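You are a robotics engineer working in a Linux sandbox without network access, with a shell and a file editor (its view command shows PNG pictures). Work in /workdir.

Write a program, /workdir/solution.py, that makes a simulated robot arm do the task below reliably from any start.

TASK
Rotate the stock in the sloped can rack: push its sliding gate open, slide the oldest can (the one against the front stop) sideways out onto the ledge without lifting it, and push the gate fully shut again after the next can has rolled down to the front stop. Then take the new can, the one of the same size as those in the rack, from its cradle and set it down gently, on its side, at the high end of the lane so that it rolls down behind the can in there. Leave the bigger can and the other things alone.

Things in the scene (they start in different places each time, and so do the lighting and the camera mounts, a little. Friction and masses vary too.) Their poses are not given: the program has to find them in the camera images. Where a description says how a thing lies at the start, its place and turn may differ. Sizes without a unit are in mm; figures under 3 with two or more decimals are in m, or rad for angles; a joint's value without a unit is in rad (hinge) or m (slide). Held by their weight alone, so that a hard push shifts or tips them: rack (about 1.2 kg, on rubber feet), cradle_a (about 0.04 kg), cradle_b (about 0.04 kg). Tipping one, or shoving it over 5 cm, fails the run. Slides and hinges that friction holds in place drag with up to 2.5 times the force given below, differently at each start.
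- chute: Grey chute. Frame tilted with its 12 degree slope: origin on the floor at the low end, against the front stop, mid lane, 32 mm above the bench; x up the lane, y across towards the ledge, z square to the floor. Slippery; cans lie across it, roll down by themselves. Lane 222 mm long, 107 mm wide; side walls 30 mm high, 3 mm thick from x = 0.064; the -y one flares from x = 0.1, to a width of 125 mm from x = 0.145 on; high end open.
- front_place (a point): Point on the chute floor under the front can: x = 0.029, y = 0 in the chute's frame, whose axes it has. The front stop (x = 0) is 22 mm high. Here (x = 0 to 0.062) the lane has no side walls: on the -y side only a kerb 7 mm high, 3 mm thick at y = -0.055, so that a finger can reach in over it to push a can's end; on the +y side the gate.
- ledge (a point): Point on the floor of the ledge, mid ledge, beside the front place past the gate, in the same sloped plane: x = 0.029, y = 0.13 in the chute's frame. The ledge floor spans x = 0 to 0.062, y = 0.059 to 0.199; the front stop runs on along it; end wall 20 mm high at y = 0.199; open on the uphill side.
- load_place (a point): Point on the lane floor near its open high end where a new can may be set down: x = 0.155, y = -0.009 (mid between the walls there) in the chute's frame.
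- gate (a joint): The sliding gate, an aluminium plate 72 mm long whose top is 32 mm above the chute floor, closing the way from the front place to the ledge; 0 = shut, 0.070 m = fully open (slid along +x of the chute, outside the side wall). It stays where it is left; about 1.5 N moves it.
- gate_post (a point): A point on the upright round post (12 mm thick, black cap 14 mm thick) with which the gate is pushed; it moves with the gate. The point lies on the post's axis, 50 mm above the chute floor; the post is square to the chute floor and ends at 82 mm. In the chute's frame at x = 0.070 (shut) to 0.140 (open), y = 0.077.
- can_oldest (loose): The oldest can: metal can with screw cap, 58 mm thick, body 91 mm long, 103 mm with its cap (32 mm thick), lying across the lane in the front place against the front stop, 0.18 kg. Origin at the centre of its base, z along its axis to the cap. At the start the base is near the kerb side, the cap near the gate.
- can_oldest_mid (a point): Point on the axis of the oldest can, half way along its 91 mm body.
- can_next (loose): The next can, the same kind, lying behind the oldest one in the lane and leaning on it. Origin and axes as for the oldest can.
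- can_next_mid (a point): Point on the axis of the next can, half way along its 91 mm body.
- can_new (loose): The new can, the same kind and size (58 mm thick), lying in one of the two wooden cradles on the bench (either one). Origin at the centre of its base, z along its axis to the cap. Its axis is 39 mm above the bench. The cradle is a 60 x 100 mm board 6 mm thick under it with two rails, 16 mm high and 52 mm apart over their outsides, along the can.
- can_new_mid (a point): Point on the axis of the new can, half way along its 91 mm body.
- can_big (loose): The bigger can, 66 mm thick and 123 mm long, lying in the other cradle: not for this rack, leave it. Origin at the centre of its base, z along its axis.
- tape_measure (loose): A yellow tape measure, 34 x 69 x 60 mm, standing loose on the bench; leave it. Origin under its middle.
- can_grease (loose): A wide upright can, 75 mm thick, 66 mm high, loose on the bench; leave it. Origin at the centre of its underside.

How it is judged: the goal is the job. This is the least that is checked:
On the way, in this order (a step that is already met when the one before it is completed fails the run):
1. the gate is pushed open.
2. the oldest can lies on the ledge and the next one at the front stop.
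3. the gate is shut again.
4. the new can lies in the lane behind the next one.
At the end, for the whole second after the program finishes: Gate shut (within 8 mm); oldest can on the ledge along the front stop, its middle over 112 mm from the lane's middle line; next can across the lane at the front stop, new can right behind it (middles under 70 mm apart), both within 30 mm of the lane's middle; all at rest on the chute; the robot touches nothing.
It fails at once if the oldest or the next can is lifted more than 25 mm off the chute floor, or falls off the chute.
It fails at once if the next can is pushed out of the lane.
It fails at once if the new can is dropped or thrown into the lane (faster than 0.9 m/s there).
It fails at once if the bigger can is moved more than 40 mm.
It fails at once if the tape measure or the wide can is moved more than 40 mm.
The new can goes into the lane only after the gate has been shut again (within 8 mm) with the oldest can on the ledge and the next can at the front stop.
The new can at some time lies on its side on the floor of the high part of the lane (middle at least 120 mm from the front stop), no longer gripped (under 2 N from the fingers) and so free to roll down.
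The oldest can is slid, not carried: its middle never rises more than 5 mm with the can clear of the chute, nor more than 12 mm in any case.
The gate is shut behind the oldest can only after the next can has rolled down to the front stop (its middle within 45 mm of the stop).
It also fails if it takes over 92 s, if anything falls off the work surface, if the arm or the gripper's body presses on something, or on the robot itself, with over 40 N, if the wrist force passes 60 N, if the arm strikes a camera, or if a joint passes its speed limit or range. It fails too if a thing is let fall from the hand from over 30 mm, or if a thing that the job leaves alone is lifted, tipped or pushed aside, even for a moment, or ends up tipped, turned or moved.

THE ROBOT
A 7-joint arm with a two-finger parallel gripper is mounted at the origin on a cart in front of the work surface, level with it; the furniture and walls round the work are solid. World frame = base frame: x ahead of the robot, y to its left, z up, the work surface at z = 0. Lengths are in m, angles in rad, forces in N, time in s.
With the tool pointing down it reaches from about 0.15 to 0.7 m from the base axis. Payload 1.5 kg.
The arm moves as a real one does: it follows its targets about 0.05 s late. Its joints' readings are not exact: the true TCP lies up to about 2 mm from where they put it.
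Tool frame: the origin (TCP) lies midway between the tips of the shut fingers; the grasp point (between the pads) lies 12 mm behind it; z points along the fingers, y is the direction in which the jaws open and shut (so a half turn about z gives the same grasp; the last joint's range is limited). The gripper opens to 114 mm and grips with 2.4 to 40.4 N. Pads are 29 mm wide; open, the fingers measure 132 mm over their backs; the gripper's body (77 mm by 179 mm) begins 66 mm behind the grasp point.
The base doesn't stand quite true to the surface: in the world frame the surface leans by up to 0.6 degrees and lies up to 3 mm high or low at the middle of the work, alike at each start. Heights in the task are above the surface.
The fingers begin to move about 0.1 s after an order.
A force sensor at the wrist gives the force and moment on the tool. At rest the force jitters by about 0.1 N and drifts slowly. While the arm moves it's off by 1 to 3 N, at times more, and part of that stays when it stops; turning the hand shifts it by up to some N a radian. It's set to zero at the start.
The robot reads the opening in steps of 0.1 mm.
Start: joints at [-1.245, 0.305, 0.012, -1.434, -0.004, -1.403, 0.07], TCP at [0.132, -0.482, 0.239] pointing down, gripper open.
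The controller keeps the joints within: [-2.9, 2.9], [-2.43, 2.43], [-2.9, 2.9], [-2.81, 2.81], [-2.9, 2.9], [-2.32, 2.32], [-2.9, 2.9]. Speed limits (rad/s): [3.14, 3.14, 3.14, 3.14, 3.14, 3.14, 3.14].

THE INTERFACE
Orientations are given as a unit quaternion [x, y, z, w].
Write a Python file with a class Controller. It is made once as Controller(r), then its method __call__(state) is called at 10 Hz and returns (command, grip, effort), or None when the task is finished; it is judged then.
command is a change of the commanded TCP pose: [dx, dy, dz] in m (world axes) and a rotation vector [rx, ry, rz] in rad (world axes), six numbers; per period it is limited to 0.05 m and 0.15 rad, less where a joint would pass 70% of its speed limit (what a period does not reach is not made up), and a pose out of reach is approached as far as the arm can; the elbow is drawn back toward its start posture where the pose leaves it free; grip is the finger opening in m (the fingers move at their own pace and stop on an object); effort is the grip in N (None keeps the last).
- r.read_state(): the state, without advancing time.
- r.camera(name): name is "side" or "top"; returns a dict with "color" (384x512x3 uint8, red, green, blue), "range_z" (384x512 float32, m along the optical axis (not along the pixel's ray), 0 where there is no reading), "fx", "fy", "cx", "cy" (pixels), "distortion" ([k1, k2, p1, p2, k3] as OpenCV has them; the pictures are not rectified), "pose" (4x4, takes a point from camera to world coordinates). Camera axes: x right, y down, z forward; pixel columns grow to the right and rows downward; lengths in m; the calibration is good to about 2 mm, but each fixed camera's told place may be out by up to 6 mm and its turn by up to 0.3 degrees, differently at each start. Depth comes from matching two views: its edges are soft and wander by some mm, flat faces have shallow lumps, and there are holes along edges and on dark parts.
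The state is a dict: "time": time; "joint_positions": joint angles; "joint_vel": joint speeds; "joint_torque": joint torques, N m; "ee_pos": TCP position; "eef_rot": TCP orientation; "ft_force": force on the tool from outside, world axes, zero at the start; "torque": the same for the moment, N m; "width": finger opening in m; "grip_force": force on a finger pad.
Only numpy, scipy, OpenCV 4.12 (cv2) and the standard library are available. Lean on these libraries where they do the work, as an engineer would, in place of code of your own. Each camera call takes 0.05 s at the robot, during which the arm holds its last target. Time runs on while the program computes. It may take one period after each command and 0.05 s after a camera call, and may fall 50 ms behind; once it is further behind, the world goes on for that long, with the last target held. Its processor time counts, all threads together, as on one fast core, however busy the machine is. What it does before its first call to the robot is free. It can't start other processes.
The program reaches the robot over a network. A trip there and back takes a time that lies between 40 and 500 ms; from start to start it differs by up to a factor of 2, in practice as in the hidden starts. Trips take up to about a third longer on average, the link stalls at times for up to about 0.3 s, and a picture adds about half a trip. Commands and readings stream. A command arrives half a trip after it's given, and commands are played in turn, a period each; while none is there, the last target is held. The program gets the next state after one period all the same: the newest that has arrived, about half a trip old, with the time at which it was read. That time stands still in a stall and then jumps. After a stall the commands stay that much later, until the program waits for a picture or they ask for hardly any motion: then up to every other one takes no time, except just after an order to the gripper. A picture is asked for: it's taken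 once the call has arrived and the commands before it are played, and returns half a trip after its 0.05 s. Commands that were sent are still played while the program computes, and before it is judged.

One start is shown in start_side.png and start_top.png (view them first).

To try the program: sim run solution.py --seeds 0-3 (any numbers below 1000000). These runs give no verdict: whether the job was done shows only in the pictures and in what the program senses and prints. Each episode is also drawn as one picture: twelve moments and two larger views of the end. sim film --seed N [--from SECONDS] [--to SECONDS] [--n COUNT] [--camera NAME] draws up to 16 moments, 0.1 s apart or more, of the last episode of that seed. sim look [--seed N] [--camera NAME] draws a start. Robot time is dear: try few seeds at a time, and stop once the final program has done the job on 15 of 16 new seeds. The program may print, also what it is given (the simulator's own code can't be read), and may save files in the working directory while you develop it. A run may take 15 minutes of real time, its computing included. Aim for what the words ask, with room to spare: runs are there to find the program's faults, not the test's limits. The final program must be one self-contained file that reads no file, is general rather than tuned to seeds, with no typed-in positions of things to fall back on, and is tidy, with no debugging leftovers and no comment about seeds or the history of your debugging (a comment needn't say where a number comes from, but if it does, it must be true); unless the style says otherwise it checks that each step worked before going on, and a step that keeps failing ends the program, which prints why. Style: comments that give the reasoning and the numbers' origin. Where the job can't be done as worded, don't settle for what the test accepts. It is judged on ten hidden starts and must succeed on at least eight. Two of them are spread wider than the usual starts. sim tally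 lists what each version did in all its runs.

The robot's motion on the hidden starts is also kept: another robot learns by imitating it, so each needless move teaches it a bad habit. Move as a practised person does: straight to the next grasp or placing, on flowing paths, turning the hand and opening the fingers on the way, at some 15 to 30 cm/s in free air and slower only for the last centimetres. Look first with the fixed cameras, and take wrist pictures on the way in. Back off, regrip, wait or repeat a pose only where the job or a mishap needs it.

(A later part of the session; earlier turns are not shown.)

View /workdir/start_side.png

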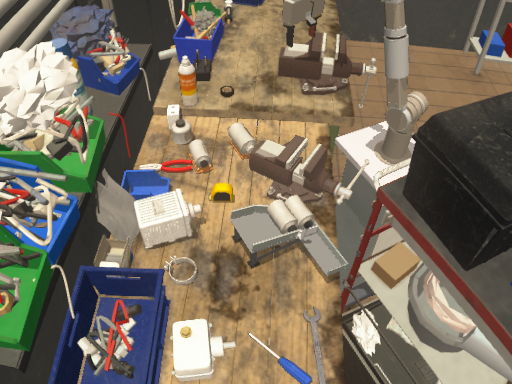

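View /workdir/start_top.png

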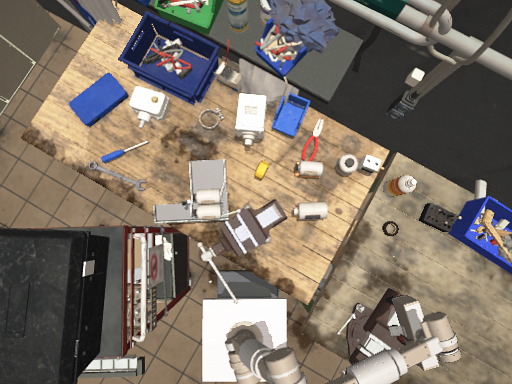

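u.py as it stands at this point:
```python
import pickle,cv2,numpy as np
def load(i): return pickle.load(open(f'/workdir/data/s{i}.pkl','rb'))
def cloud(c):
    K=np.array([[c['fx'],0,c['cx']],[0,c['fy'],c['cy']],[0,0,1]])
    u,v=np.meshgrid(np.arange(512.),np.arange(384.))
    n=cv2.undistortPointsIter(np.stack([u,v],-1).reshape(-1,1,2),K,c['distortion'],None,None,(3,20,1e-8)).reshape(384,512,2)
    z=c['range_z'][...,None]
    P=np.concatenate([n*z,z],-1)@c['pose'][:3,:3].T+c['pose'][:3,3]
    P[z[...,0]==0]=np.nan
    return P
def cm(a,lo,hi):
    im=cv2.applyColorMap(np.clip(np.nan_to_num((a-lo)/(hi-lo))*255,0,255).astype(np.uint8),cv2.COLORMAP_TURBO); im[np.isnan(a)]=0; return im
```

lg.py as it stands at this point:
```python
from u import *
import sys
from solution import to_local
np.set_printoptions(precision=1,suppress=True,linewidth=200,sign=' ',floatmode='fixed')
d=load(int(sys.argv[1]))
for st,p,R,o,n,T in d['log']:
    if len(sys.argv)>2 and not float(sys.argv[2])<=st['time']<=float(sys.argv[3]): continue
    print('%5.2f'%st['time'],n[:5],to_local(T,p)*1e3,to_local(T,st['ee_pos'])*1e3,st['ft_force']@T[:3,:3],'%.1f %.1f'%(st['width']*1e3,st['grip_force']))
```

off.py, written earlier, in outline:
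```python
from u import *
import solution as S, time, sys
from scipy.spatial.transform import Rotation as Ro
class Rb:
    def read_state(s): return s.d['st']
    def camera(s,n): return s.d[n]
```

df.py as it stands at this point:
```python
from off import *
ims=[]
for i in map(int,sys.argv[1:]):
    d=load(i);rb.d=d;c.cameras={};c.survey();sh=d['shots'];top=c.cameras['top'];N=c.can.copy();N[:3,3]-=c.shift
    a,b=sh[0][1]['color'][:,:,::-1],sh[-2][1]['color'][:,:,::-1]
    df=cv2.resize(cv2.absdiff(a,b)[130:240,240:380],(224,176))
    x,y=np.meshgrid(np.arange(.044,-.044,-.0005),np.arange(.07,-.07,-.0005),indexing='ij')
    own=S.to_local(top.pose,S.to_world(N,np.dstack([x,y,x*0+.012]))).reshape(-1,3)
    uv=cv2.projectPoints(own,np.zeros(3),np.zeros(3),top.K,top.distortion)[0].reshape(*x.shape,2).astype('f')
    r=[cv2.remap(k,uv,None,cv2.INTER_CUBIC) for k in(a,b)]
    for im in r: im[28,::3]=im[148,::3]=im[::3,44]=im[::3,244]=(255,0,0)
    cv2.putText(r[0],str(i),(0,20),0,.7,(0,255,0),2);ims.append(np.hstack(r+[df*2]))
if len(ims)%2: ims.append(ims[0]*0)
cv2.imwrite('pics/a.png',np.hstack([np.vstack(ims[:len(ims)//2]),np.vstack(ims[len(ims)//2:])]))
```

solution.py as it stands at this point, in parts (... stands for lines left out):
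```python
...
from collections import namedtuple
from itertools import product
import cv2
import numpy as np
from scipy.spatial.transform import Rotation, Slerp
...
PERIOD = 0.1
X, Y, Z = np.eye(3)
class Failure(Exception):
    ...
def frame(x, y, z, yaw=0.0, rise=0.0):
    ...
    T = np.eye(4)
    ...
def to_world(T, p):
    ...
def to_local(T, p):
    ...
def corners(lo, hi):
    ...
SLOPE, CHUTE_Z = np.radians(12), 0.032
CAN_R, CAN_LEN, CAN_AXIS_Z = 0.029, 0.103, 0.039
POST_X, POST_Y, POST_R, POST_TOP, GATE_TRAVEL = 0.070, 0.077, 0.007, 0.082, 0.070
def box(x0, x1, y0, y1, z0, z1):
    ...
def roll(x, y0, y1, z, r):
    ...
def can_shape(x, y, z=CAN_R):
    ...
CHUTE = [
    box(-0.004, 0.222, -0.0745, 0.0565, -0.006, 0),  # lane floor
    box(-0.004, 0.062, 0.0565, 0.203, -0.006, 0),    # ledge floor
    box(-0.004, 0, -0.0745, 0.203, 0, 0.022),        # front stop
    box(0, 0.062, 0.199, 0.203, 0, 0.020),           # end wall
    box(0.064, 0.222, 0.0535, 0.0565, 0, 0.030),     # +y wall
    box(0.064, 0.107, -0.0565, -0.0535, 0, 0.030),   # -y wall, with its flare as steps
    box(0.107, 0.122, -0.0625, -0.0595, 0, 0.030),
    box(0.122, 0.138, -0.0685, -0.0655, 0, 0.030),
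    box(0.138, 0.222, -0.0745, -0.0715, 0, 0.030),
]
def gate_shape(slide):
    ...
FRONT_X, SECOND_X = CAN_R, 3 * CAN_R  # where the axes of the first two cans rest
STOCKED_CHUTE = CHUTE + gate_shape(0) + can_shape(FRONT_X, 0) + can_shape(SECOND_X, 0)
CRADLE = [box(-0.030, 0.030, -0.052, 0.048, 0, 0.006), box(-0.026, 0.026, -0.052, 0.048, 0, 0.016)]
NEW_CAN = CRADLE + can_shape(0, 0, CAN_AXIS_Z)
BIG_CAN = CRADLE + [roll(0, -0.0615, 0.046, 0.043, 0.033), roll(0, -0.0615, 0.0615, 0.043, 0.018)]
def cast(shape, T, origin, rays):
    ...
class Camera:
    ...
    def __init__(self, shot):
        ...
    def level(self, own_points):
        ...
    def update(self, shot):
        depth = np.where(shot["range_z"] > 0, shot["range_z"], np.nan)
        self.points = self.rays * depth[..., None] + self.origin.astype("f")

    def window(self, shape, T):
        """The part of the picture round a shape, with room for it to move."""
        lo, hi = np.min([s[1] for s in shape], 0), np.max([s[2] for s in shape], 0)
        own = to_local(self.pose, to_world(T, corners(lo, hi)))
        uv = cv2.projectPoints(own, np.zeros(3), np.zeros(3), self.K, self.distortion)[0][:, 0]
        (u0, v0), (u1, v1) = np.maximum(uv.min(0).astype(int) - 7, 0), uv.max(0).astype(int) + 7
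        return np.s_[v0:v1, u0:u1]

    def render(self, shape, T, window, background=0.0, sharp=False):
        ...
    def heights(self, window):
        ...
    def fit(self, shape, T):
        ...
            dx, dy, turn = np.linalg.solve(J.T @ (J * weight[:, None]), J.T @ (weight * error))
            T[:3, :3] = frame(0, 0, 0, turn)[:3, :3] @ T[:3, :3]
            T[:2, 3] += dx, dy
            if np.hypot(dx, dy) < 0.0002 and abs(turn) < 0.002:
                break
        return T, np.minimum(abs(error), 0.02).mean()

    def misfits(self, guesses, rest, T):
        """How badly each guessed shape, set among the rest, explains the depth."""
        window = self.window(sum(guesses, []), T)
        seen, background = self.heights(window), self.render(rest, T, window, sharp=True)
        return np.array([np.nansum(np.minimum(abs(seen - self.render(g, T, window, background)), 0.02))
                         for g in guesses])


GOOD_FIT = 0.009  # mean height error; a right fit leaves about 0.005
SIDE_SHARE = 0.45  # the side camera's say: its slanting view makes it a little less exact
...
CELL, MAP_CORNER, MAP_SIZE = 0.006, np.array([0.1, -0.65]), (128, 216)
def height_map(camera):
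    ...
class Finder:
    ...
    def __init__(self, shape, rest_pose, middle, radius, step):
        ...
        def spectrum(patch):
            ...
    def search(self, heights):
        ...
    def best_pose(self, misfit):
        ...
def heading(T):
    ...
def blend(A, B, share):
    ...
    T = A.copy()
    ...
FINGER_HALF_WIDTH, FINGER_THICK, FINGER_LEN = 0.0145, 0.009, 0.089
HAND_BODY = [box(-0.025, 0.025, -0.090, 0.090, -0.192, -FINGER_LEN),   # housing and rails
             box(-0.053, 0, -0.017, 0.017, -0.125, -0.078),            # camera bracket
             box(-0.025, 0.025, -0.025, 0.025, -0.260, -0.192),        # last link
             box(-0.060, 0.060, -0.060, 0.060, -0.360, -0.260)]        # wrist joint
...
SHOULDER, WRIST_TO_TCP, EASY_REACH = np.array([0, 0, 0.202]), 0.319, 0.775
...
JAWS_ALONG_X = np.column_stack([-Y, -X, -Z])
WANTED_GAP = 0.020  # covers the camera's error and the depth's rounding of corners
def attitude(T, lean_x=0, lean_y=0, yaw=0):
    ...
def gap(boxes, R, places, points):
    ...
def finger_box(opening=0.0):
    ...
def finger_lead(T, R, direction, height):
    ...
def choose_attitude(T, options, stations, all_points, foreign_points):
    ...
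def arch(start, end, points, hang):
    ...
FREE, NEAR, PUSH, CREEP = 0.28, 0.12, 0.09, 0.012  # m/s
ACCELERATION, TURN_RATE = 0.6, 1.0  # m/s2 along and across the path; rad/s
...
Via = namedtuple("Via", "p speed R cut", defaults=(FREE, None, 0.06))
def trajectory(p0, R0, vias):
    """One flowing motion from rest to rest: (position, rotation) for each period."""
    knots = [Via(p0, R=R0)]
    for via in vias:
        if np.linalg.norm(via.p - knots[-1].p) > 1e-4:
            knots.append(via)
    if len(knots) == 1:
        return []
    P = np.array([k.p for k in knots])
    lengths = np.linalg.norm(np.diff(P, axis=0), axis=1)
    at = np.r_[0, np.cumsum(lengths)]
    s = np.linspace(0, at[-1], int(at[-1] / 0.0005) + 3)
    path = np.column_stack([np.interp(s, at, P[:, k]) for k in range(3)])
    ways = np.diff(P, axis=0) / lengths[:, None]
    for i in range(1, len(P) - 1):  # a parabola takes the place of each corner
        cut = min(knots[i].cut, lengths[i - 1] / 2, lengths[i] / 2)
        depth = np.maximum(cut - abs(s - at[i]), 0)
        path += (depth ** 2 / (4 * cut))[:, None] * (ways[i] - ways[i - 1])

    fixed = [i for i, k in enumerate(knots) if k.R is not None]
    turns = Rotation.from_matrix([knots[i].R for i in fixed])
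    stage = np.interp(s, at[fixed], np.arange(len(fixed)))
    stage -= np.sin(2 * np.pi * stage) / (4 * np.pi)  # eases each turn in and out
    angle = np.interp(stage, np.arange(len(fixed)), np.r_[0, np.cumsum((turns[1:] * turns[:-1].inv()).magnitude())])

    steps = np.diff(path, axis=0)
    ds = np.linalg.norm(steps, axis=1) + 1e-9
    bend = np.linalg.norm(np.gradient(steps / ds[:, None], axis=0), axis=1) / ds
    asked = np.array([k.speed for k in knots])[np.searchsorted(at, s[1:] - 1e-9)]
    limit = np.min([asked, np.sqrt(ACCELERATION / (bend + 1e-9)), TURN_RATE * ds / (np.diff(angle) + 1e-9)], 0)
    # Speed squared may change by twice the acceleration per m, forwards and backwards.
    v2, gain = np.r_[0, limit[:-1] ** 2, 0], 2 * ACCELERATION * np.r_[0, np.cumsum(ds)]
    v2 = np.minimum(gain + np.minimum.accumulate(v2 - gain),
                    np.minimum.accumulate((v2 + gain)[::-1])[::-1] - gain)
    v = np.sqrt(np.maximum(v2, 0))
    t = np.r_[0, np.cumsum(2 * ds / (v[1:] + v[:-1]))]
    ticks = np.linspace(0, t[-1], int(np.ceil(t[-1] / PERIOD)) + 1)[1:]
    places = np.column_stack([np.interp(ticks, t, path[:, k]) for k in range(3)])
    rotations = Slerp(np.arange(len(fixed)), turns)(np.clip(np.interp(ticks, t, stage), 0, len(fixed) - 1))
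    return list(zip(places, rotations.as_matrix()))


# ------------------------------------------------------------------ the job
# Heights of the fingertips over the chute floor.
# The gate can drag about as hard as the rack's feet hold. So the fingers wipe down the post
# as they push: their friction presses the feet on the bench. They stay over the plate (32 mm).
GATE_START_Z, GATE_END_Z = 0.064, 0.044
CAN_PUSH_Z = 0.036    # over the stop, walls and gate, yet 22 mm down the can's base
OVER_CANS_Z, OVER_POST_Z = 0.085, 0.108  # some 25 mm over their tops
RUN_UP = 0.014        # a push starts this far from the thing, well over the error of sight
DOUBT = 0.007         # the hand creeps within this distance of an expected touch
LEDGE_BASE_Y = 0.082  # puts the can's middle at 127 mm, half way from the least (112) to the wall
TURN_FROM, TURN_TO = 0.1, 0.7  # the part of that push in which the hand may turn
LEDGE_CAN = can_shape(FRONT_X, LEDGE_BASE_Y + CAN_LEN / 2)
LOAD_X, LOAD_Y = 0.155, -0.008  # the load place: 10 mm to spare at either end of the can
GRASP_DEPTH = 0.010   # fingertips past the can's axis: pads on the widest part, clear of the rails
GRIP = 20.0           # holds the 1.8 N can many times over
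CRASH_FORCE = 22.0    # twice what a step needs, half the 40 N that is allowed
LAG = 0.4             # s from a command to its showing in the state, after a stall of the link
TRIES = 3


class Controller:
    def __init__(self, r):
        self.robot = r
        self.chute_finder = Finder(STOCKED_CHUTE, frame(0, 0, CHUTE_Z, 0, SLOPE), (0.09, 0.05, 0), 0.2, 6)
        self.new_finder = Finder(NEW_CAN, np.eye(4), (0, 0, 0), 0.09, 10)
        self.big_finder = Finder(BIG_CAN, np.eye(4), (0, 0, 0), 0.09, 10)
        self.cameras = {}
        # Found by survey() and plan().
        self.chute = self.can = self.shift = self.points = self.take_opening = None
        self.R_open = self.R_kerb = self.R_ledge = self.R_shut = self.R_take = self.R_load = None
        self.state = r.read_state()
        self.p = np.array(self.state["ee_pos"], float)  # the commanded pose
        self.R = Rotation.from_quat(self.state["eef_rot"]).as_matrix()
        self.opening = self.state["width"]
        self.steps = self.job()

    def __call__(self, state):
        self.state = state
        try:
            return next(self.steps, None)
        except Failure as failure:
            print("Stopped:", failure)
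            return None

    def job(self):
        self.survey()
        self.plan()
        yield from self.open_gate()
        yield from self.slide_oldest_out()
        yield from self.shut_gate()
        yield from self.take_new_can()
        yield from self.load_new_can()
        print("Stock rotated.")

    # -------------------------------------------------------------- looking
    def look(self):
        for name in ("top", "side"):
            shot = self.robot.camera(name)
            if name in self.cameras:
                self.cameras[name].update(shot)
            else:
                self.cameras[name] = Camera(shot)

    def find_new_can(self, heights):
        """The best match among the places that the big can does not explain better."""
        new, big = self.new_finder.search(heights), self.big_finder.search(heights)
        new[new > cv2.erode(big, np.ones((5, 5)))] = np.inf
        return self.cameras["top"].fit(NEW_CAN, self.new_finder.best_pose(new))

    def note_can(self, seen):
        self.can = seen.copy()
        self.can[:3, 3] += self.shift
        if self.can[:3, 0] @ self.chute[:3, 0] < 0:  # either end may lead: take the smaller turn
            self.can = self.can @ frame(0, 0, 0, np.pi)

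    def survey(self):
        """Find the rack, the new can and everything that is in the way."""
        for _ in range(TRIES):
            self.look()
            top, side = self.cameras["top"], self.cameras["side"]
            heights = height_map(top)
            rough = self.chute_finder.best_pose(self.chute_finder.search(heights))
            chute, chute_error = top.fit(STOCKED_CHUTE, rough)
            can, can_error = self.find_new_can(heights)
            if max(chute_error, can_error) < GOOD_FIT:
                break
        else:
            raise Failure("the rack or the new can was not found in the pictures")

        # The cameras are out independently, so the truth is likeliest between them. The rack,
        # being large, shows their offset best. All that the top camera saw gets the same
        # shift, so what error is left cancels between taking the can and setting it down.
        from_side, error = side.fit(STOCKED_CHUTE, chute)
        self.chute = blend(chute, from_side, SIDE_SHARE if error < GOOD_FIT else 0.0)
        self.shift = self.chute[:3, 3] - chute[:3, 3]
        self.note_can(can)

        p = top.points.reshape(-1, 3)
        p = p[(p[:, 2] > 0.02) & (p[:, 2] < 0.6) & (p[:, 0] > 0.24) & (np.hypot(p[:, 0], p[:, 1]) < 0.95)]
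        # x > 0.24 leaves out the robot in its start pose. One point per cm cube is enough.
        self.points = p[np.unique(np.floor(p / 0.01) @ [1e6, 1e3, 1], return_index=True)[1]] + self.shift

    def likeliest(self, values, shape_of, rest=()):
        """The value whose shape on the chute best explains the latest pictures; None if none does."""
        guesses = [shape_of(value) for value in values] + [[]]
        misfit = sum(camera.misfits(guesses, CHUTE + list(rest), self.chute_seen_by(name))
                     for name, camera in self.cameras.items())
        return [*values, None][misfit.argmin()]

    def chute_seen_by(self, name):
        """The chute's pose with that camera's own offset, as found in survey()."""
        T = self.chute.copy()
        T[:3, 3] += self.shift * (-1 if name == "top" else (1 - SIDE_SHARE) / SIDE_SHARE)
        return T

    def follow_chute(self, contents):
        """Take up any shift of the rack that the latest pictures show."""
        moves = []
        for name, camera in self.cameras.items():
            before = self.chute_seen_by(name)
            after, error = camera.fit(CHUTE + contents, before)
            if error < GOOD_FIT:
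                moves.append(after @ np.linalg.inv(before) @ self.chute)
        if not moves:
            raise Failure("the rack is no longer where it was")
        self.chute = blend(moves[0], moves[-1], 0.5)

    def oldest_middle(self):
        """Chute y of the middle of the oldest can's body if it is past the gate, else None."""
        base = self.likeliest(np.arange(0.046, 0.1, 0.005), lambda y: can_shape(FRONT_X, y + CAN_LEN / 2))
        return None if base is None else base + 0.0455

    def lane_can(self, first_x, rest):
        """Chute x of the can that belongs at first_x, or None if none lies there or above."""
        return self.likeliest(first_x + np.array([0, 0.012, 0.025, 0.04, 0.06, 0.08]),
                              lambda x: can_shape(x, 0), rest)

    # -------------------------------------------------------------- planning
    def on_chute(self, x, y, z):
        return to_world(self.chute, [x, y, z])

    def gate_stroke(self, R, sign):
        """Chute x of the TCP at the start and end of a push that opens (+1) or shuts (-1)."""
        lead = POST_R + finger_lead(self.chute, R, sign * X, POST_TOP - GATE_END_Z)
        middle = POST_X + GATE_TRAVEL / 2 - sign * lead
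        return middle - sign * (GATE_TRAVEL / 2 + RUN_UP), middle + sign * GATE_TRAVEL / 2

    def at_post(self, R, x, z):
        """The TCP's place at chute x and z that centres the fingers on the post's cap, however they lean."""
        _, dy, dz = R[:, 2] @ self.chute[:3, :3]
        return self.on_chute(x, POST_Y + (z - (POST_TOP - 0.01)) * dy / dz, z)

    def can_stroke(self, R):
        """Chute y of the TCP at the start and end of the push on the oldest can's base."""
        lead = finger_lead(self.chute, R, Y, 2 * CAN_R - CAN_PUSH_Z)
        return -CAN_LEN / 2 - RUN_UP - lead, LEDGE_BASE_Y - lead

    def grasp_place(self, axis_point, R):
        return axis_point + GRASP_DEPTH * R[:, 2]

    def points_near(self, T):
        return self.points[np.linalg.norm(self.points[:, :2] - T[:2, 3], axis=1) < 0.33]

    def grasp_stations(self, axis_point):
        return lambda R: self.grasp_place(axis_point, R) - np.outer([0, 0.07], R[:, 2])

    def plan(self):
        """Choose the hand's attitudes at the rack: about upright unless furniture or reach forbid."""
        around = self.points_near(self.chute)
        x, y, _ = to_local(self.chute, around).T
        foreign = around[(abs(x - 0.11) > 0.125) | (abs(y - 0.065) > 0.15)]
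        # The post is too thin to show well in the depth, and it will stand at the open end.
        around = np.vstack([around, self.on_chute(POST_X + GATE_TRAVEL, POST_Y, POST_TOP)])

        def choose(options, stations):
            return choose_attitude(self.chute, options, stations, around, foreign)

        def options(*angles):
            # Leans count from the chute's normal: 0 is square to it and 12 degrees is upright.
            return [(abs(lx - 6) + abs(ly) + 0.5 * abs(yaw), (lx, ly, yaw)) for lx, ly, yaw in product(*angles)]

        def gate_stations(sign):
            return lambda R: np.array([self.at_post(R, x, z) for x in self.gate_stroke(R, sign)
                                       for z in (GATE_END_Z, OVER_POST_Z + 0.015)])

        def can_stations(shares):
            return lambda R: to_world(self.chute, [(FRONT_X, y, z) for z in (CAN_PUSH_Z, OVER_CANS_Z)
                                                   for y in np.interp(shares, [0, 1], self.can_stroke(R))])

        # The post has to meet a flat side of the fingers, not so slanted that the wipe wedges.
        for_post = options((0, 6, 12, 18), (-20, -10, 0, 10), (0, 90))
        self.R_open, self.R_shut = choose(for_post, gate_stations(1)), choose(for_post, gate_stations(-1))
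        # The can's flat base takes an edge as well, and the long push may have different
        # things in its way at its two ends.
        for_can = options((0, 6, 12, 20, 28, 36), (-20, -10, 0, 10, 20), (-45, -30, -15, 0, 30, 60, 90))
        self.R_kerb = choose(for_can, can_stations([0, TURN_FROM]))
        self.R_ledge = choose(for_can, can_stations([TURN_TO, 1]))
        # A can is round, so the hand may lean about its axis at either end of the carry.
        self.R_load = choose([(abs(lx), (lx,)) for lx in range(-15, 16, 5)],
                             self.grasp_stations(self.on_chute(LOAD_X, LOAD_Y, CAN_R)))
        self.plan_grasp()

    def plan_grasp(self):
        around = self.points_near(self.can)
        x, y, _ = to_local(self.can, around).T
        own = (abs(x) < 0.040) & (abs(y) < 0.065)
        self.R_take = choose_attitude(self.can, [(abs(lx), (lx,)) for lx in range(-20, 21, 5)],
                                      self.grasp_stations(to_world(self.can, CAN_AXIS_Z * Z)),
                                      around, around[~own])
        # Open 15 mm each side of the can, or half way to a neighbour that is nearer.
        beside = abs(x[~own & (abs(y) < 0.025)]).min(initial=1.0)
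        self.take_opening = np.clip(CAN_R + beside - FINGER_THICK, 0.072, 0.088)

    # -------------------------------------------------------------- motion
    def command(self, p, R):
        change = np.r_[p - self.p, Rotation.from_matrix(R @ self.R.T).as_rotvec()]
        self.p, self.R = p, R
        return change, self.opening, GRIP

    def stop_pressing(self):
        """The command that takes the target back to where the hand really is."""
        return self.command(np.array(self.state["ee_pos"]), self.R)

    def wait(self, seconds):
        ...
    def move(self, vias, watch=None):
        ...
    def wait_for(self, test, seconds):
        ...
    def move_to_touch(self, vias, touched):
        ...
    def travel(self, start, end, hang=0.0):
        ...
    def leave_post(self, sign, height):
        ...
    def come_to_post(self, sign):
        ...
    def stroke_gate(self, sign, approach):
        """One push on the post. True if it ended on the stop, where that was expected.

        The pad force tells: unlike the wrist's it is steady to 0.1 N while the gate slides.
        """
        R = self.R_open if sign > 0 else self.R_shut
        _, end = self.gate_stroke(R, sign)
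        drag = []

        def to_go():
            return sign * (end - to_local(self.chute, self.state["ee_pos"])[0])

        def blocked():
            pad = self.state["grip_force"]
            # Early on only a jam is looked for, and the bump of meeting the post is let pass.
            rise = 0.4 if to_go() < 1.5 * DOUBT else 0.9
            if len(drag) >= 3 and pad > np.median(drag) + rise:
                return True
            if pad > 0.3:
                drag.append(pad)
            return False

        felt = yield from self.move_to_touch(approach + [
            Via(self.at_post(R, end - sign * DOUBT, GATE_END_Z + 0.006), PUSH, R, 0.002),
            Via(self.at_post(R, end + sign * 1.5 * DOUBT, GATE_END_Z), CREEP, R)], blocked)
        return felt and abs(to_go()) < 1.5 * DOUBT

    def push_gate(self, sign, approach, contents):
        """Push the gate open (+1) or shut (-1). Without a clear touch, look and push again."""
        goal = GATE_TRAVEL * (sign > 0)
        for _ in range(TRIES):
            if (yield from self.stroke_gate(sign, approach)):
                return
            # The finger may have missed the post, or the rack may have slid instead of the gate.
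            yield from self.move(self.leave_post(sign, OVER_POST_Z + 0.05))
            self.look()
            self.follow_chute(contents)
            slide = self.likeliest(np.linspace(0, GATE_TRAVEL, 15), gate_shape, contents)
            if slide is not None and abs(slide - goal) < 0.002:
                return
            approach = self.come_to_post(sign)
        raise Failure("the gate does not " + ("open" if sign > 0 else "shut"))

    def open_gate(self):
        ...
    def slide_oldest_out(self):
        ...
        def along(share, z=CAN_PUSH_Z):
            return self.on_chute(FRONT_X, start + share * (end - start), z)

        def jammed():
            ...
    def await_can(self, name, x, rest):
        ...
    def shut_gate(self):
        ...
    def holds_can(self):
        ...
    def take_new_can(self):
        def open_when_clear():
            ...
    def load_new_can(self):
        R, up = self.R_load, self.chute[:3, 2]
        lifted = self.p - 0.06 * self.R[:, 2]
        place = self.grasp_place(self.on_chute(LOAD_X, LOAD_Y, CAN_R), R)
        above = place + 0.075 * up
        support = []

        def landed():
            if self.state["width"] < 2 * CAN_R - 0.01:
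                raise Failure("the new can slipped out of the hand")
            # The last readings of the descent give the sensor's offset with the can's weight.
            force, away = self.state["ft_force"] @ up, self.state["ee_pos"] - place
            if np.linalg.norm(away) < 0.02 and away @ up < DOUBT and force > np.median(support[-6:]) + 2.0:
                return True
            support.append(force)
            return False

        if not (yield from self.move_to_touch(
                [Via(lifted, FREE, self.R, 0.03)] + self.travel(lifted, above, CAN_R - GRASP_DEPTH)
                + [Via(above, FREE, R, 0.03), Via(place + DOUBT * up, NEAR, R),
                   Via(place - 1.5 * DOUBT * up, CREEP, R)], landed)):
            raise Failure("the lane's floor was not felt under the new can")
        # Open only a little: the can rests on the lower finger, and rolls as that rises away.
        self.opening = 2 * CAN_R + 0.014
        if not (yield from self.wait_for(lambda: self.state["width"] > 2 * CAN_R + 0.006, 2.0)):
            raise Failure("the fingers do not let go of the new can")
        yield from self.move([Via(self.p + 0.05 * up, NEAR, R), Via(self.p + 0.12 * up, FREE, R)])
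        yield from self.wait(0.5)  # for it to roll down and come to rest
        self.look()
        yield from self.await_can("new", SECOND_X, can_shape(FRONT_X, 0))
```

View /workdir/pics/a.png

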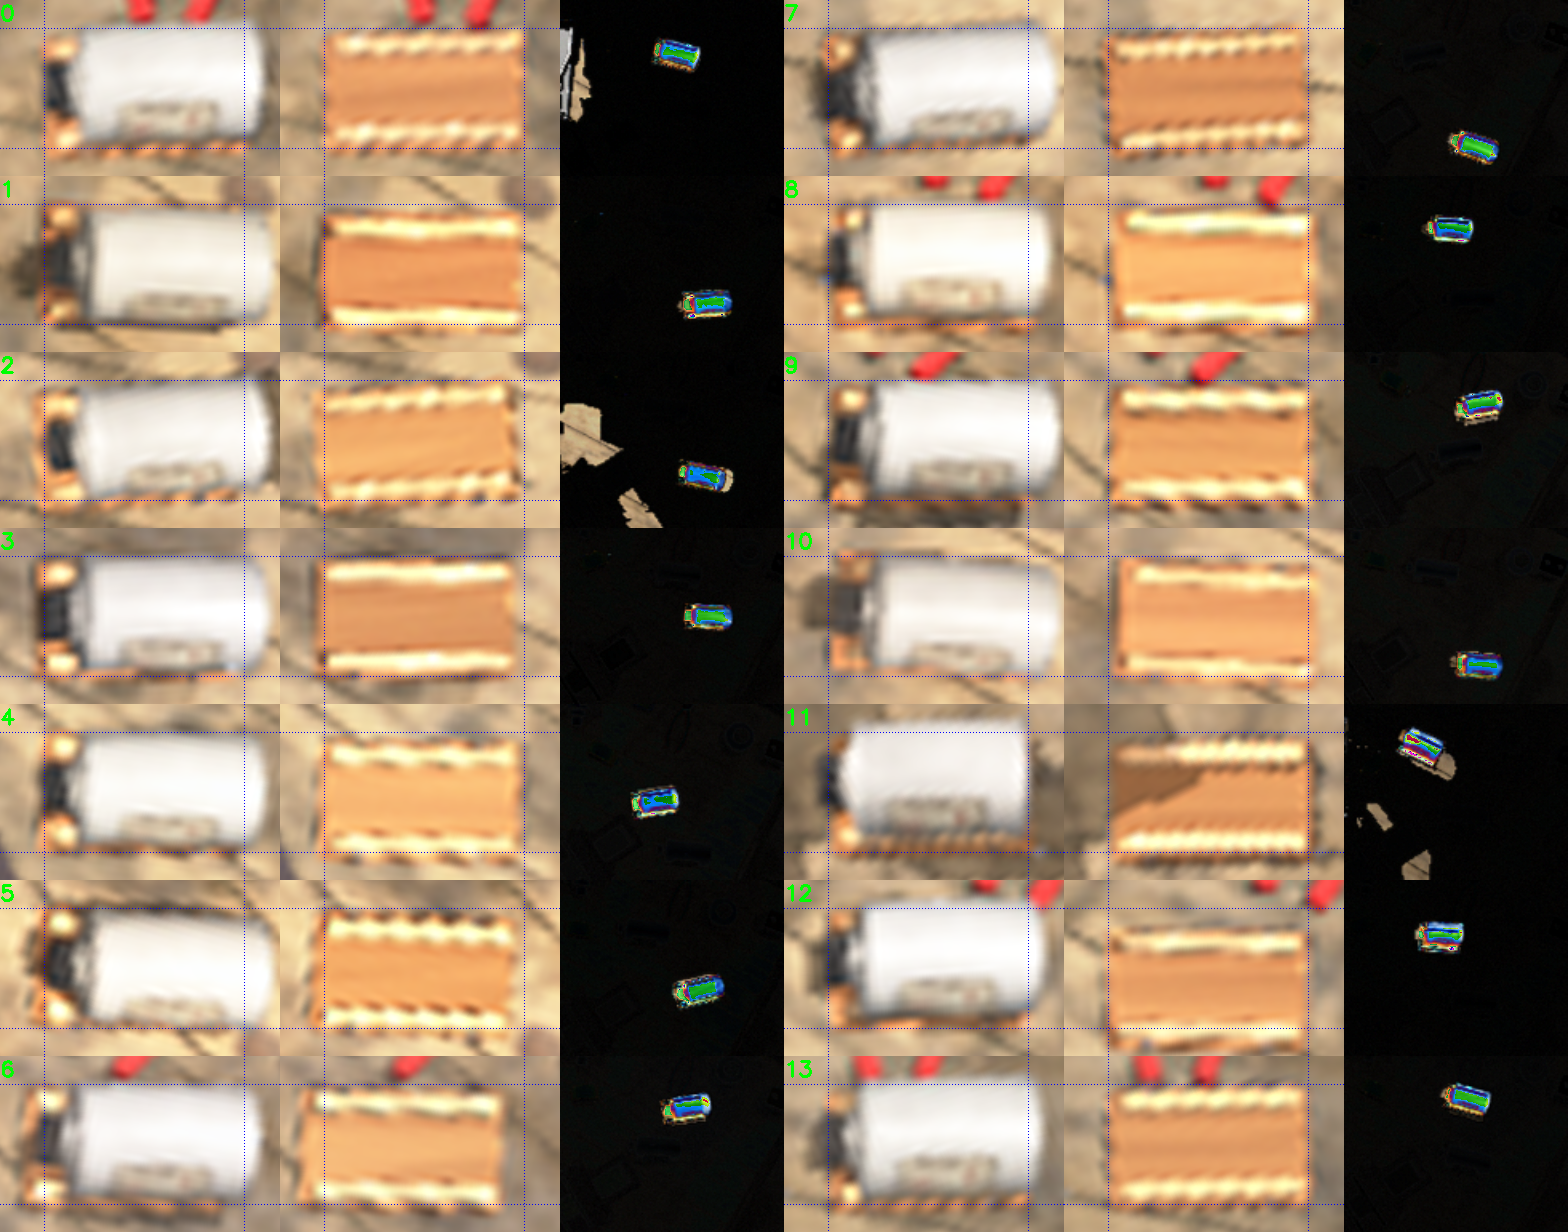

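```bash
cd /workdir; python3 - <<'E'
from u import *
np.set_printoptions(precision=1,suppress=True)
for i in(6,7,8,12):
    L=load(i)['log']
    for l in L[:4]: print(i,'%.2f'%l[0]['time'],l[0]['ee_pos']*1e3,l[1]*1e3)
E
python3 lg.py 12 15.5 19.3
```

```text
6 0.00 [ 134.8 -481.5  238.2] [ 136.  -478.9  238.3]
6 0.42 [ 134.1 -481.7  238.3] [ 139.8 -470.9  238.4]
6 0.52 [ 135.1 -480.8  240.2] [ 146.2 -457.7  238.5]
6 0.62 [ 138.5 -472.   240. ] [ 155.1 -439.2  238.8]
7 0.00 [ 134.8 -481.5  238.2] [ 136.1 -478.8  238.1]
7 0.41 [ 134.1 -481.7  238.3] [ 140.  -470.8  237.9]
7 0.52 [ 135.1 -481.1  240.1] [ 146.5 -457.3  237.4]
7 0.62 [ 138.2 -472.2  239.7] [ 155.7 -438.5  236.8]
8 0.00 [ 134.8 -481.5  238.2] [ 136.  -478.9  238.1]
8 0.44 [ 134.  -481.7  238.3] [ 139.6 -470.9  237.9]
8 0.53 [ 135.  -481.1  240. ] [ 145.7 -457.6  237.4]
8 0.64 [ 138.1 -472.   239.4] [ 154.2 -439.1  236.7]
12 0.00 [ 134.8 -481.5  238.2] [ 136.  -478.8  238.3]
12 0.38 [ 134.1 -481.7  238.5] [ 139.6 -470.7  238.4]
12 0.48 [ 135.2 -480.6  240.3] [ 145.6 -457.2  238.6]
12 0.58 [ 138.1 -471.7  239.9] [ 154.1 -438.2  238.9]
15.58 take_ [ 180.8 -158.7   76.3] [156.3 -96.7  93.7] [ 0.3  0.3 -0.3] 73.7 0.0
15.69 take_ [ 189.2 -184.2   71.3] [ 165.3 -124.2   88.7] [-0.4 -0.1  0.5] 85.1 0.0
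15.79 take_ [ 197.5 -209.6   66.2] [ 173.6 -149.5   83.7] [-0.3  0.6 -0.6] 87.6 0.0
15.89 take_ [ 205.9 -235.1   61.2] [ 182.3 -174.6   78.7] [-0.1  0.9  0.4] 87.9 0.0
15.98 take_ [ 214.3 -260.5   56.2] [ 189.8 -198.0   74.2] [ 0.4  0.9  0.3] 88.0 0.0
16.08 take_ [ 222.7 -286.0   51.1] [ 198.0 -223.8   69.3] [ 0.1  0.7  0.9] 88.0 0.0
16.18 take_ [ 230.8 -310.8   46.2] [ 206.4 -249.4   64.4] [-0.2  0.6  0.3] 88.0 0.0
16.28 take_ [ 237.4 -330.9   42.2] [ 214.7 -274.9   59.4] [-0.1  0.2  1.0] 88.0 0.0
16.39 take_ [ 241.4 -345.2   36.1] [ 223.7 -302.3   54.1] [ 0.7  1.0  0.2] 88.0 0.0
16.49 take_ [ 242.8 -354.1   27.2] [ 232.1 -327.6   49.2] [ 0.0  0.2 -0.1] 88.0 0.0
16.59 take_ [ 242.4 -358.8   16.6] [ 237.2 -346.1   44.6] [-0.3  0.0  0.8] 88.0 0.0
16.68 take_ [ 240.6 -360.5    5.2] [ 239.7 -355.1   36.8] [ 0.8 -0.9  0.2] 88.0 0.0
16.78 take_ [ 238.2 -360.6   -6.2] [ 240.0 -359.9   25.6] [-0.4 -0.5  0.2] 88.0 0.0
16.88 take_ [ 235.7 -360.6  -17.7] [ 241.9 -362.1   14.4] [ 0.1 -0.5  0.8] 88.0 0.0
16.99 take_ [ 233.3 -360.6  -29.1] [ 238.9 -361.6    1.1] [-0.7 -0.1  0.1] 88.0 0.0
17.08 take_ [ 230.9 -360.6  -40.5] [ 236.0 -361.3  -10.1] [-0.3 -0.5  0.1] 88.0 0.0
17.18 take_ [ 229.1 -360.6  -48.9] [ 233.1 -361.2  -21.9] [ 0.1  0.7  0.3] 88.0 0.0
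17.29 take_ [ 228.5 -360.6  -51.6] [ 230.2 -361.0  -34.5] [-0.5  0.5 -0.1] 88.0 0.0
17.38 take_ [ 228.5 -360.6  -51.6] [ 227.7 -360.8  -44.0] [-0.6  0.2  0.2] 88.0 0.0
17.48 take_ [ 228.5 -360.6  -51.6] [ 226.2 -360.8  -50.2] [-0.9 -0.0 -0.5] 88.0 0.0
17.58 take_ [ 228.5 -360.6  -51.6] [ 226.0 -361.1  -51.2] [-0.1  0.0  0.2] 88.0 0.0
17.69 take_ [ 228.5 -360.6  -51.6] [ 226.3 -361.4  -51.3] [-0.3 -0.1  0.3] 81.0 0.0
17.78 take_ [ 228.5 -360.6  -51.6] [ 226.7 -361.5  -51.4] [-0.2 -0.3 -0.3] 71.2 0.1
17.89 take_ [ 228.5 -360.6  -51.6] [ 226.9 -361.4  -51.5] [ 0.5 -0.1  0.3] 59.1 0.2
17.99 load_ [ 229.1 -360.6  -48.8] [ 226.5 -361.4  -51.5] [ 0.0  0.3  1.3] 57.7 20.0
18.08 load_ [ 231.0 -360.6  -40.1] [ 226.5 -361.4  -51.5] [ 0.1  0.3  1.6] 57.7 20.0
18.18 load_ [ 234.0 -360.6  -25.8] [ 226.2 -361.3  -51.4] [ 1.2 -0.2  0.8] 57.7 20.0
18.29 load_ [ 238.2 -360.2   -5.6] [ 221.4 -360.2  -48.9] [-0.8  1.0 -3.6] 57.7 20.0
18.39 load_ [ 242.2 -356.7   18.1] [ 223.1 -360.5  -37.6] [-0.8  0.4 -2.6] 57.7 20.0
18.48 load_ [ 244.5 -351.5   36.6] [ 231.1 -361.2  -20.3] [-0.5  0.1 -2.6] 57.7 20.0
18.59 load_ [ 244.8 -343.4   49.1] [ 235.6 -360.2    4.2] [-0.6 -0.6 -1.6] 57.7 20.0
18.68 load_ [ 243.1 -331.9   57.1] [ 239.3 -358.0   25.1] [-0.4 -1.0 -1.0] 57.7 20.0
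18.78 load_ [ 239.2 -315.6   61.3] [ 241.2 -352.0   42.0] [ 0.1  0.2 -1.4] 57.7 20.0
18.88 load_ [ 233.5 -293.7   65.1] [ 242.0 -341.6   54.5] [-0.0 -1.3 -0.8] 57.7 20.0
18.98 load_ [ 226.8 -267.6   69.8] [ 240.7 -326.2   60.8] [ 0.1 -0.1 -2.0] 57.7 20.0
19.08 load_ [ 219.9 -241.1   74.5] [ 236.1 -306.5   64.0] [-1.1 -0.9 -1.8] 57.7 20.0
19.19 load_ [ 213.1 -214.7   79.1] [ 227.8 -280.0   68.8] [-1.4  0.4 -2.2] 57.7 20.0
19.29 load_ [ 206.2 -188.3   83.8] [ 221.0 -252.3   73.7] [ 0.2  0.0 -2.1] 57.7 20.0
```

```bash
cd /workdir; python3 - <<'E'
s=open('solution.py').read()
def rep(a,b,n=1):
    global s
    assert s.count(a)==n,(s.count(a),a); s=s.replace(a,b)
rep('''        self.points = self.rays * depth[..., None] + self.origin.astype("f")
''','''        self.points = self.rays * depth[..., None] + self.origin.astype("f")
        self.color = shot["color"]

    def project(self, points):
        own = to_local(self.pose, points).reshape(-1, 3)
        return cv2.projectPoints(own, np.zeros(3), np.zeros(3), self.K, self.distortion)[0][:, 0]
''')
rep('''        own = to_local(self.pose, to_world(T, corners(lo, hi)))
        uv = cv2.projectPoints(own, np.zeros(3), np.zeros(3), self.K, self.distortion)[0][:, 0]
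''','''        uv = self.project(to_world(T, corners(lo, hi)))
''')
rep('''    def misfits(self''','''    def sharpen_can(self, T):
        """Move a cradled can's pose onto its outline in the colour picture.

        Depth edges wander, which leaves the fit out by some 2 mm and 3 degrees. Blue less
        half the red sets the pale can off from the wood, whatever the shading.
        """
        pale = self.color[..., 2].astype("f") - 0.5 * self.color[..., 0].astype("f")
        square = corners([-0.05, -0.05], [0.05, 0.05])
        to_pixels = cv2.getPerspectiveTransform(square.astype("f"), self.project(
            to_world(T, np.c_[square, np.full(4, CAN_AXIS_Z)])).astype("f"))

        def profile(start, out, turn):
            """Offsets across an edge (turned about the can's middle), and the fall in paleness there."""
            offsets, along = np.arange(-0.007, 0.0071, 0.0005), np.linspace(-1, 1, 15)
            (a, b), c, s = np.array(start), np.cos(turn), np.sin(turn)
            p = (a + b) / 2 + along[:, None, None] * (b - a) / 2 + offsets[:, None] * np.array(out)
            uv = cv2.perspectiveTransform(p @ [[c, s], [-s, c]], to_pixels).astype("f")
            fall = -np.gradient(cv2.remap(pale, uv, None, cv2.INTER_CUBIC).mean(0))
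            return offsets, cv2.GaussianBlur(fall[None], (0, 0), 2)[0]

        # The two long sides give the turn and the place across; both must show.
        found = []
        for turn in np.radians(np.arange(-8, 8.1, 0.5)):
            offsets, right = profile([(CAN_R, -0.045), (CAN_R, 0.028)], (1, 0), turn)
            _, left = profile([(-CAN_R, -0.045), (-CAN_R, 0.028)], (-1, 0), turn)
            both = np.maximum(right, 0) * np.maximum(left[::-1], 0)
            found.append((both.max(), turn, offsets[both.argmax()]))
        _, turn, across = max(found)
        # The base gives the place along; a slanting view shows its rim that much further out.
        _, y, z = to_local(T, self.origin)
        rim = -CAN_LEN / 2 - 0.97 * CAN_R * abs(y + CAN_LEN / 2) / (z - CAN_AXIS_Z)
        offsets, fall = profile([(across - 0.012, rim), (across + 0.012, rim)], (0, -1), turn)
        return T @ frame(0, 0, 0, turn) @ frame(across, -offsets[fall.argmax()], 0)

    def misfits(self''')
rep('''        return self.cameras["top"].fit(NEW_CAN, self.new_finder.best_pose(new))
''','''        top = self.cameras["top"]
        pose, error = top.fit(NEW_CAN, self.new_finder.best_pose(new))
        return top.sharpen_can(pose), error
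''')
# touch reference
s=s.replace('self.state["ee_pos"]','self.tcp()')
rep('''        self.p = np.array(self.tcp(), float)  # the commanded pose
''','''        self.offset = np.zeros(3)  # from the arm's readings to places as the cameras see them
        self.p = self.tcp()  # the commanded pose
''')
rep("np.array(self.tcp())","self.tcp()")
rep('''    def command(self, p, R):''','''    def tcp(self):
        return self.state["ee_pos"] + self.offset

    def command(self, p, R):''')
rep('''        return felt and abs(to_go()) < 1.5 * DOUBT
''','''        if not felt or abs(to_go()) > 1.5 * DOUBT:
            return False
        if sign > 0:  # this first touch shows, to 1 mm, how far the cameras are out along the lane
            self.offset[:2] = np.clip(to_go(), -DOUBT, DOUBT) * self.chute[:2, 0]
        return True
''')
rep('''            self.look()
            middle = self.oldest_middle()
''','''            self.look()
            # The hand is at rest and free here, so its target can be lined up with that touch.
            self.state = self.robot.read_state()
            self.p = self.p + np.clip(self.tcp() - self.p, -DOUBT, DOUBT) * [1, 1, 0]
            middle = self.oldest_middle()
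''')
# finger path
rep('''            return self.on_chute(FRONT_X, start + share * (end - start), z)
''','''            return self.on_push(share, start + share * (end - start), z)
''')
rep('''to_world(self.chute, [(FRONT_X, y, z) for z in (CAN_PUSH_Z, OVER_CANS_Z)
                                                   for y in np.interp(shares, [0, 1], self.can_stroke(R))])''','''np.array([self.on_push(share, np.interp(share, [0, 1], self.can_stroke(R)), z)
                                       for share in shares for z in (CAN_PUSH_Z, OVER_CANS_Z)])''')
rep('''    def grasp_place(self''','''    def on_push(self, share, y, z):
        """The TCP's place at some share of that push.

        It starts near the middle of the base and drifts uphill. The next can then comes to rest
        on the fingers with its cap still behind the side wall, and is not dragged into the gate's way.
        """
        return self.on_chute(np.interp(share, [TURN_FROM, TURN_TO], [0.033, 0.044]), y, z)

    def grasp_place(self''')
rep("LOAD_X, LOAD_Y = 0.155, -0.008  # the load place: 10 mm to spare at either end of the can","""# The whole can is above the flare here, with about 10 mm to spare at either end. Pictures of
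# the setting down show it some 3 mm to +y of the aim, hence -0.011 for a middle at -0.009.
LOAD_X, LOAD_Y = 0.170, -0.011""")
rep('''        lifted = self.p - 0.06 * self.R[:, 2]
''','''        # The shoulder lags as a lift begins and the hand dips 5 mm towards the base. Starting
        # slowly and a little outwards keeps the can from dragging its cradle along.
        outwards = np.r_[self.p[:2], 0] / np.linalg.norm(self.p[:2])
        off_rails = self.p + 0.012 * Z + 0.004 * outwards
        lifted = off_rails - 0.05 * self.R[:, 2]
''')
rep('''                [Via(lifted, FREE, self.R, 0.03)] + self.travel''','''                [Via(off_rails, 0.05, self.R), Via(lifted, FREE, self.R, 0.03)]
                + self.travel''')
open('solution.py','w').write(s)
E
cat > sh.py <<'E'
from off import *
ims=[]
for i in range(16):
    d=load(i);rb.d=d;c.cameras={};c.survey();top=c.cameras['top'];N=c.can.copy();N[:3,3]-=c.shift
    P,_=top.fit(S.NEW_CAN,N);t=time.process_time();top.sharpen_can(P);t=time.process_time()-t;D=np.linalg.inv(P)@N;print(i,D[:2,3]*1e3,'%.1f'%np.degrees(S.heading(D)),round(t,3))
    x,y=np.meshgrid(np.arange(.044,-.044,-.0005),np.arange(.07,-.07,-.0005),indexing='ij')
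    uv=top.project(S.to_world(N,np.dstack([x,y,x*0+.039]))).reshape(*x.shape,2).astype('f')
    im=cv2.remap(top.color[:,:,::-1],uv,None,cv2.INTER_CUBIC);im[30,::3]=im[146,::3]=im[::3,243]=im[::3,37]=(255,0,0);ims.append(im)
cv2.imwrite('pics/a.png',np.vstack([np.hstack(ims[k*4:k*4+4]) for k in range(4)]))
E
python3 sh.py
```

View /workdir/pics/a.png

```text
0 [-2.9 -1.1] 1.9 0.003
1 [ 0.5 -0. ] -5.5 0.003
2 [-1.5 -0.1] 3.4 0.003
3 [-0.9  1. ] -0.7 0.003
4 [ 0.5 -0.5] -2.5 0.003
5 [ 0.4 -0.4] -5.5 0.003
6 [-1.3  5.4] -1.5 0.003
7 [ 0.  -0.5] 3.5 0.003
8 [-2.5 -0.5] -0.5 0.003
9 [-2.4 -2.1] 0.6 0.003
10 [ 0.8 -2. ] -4.4 0.003
11 [-0.   0.8] 1.3 0.003
12 [0.4 0.9] 2.5 0.003
13 [-1.9  0.9] 1.8 0.003
14 [-0.4  0.4] 0.3 0.003
15 [-0.8  0.1] 0.4 0.003
```

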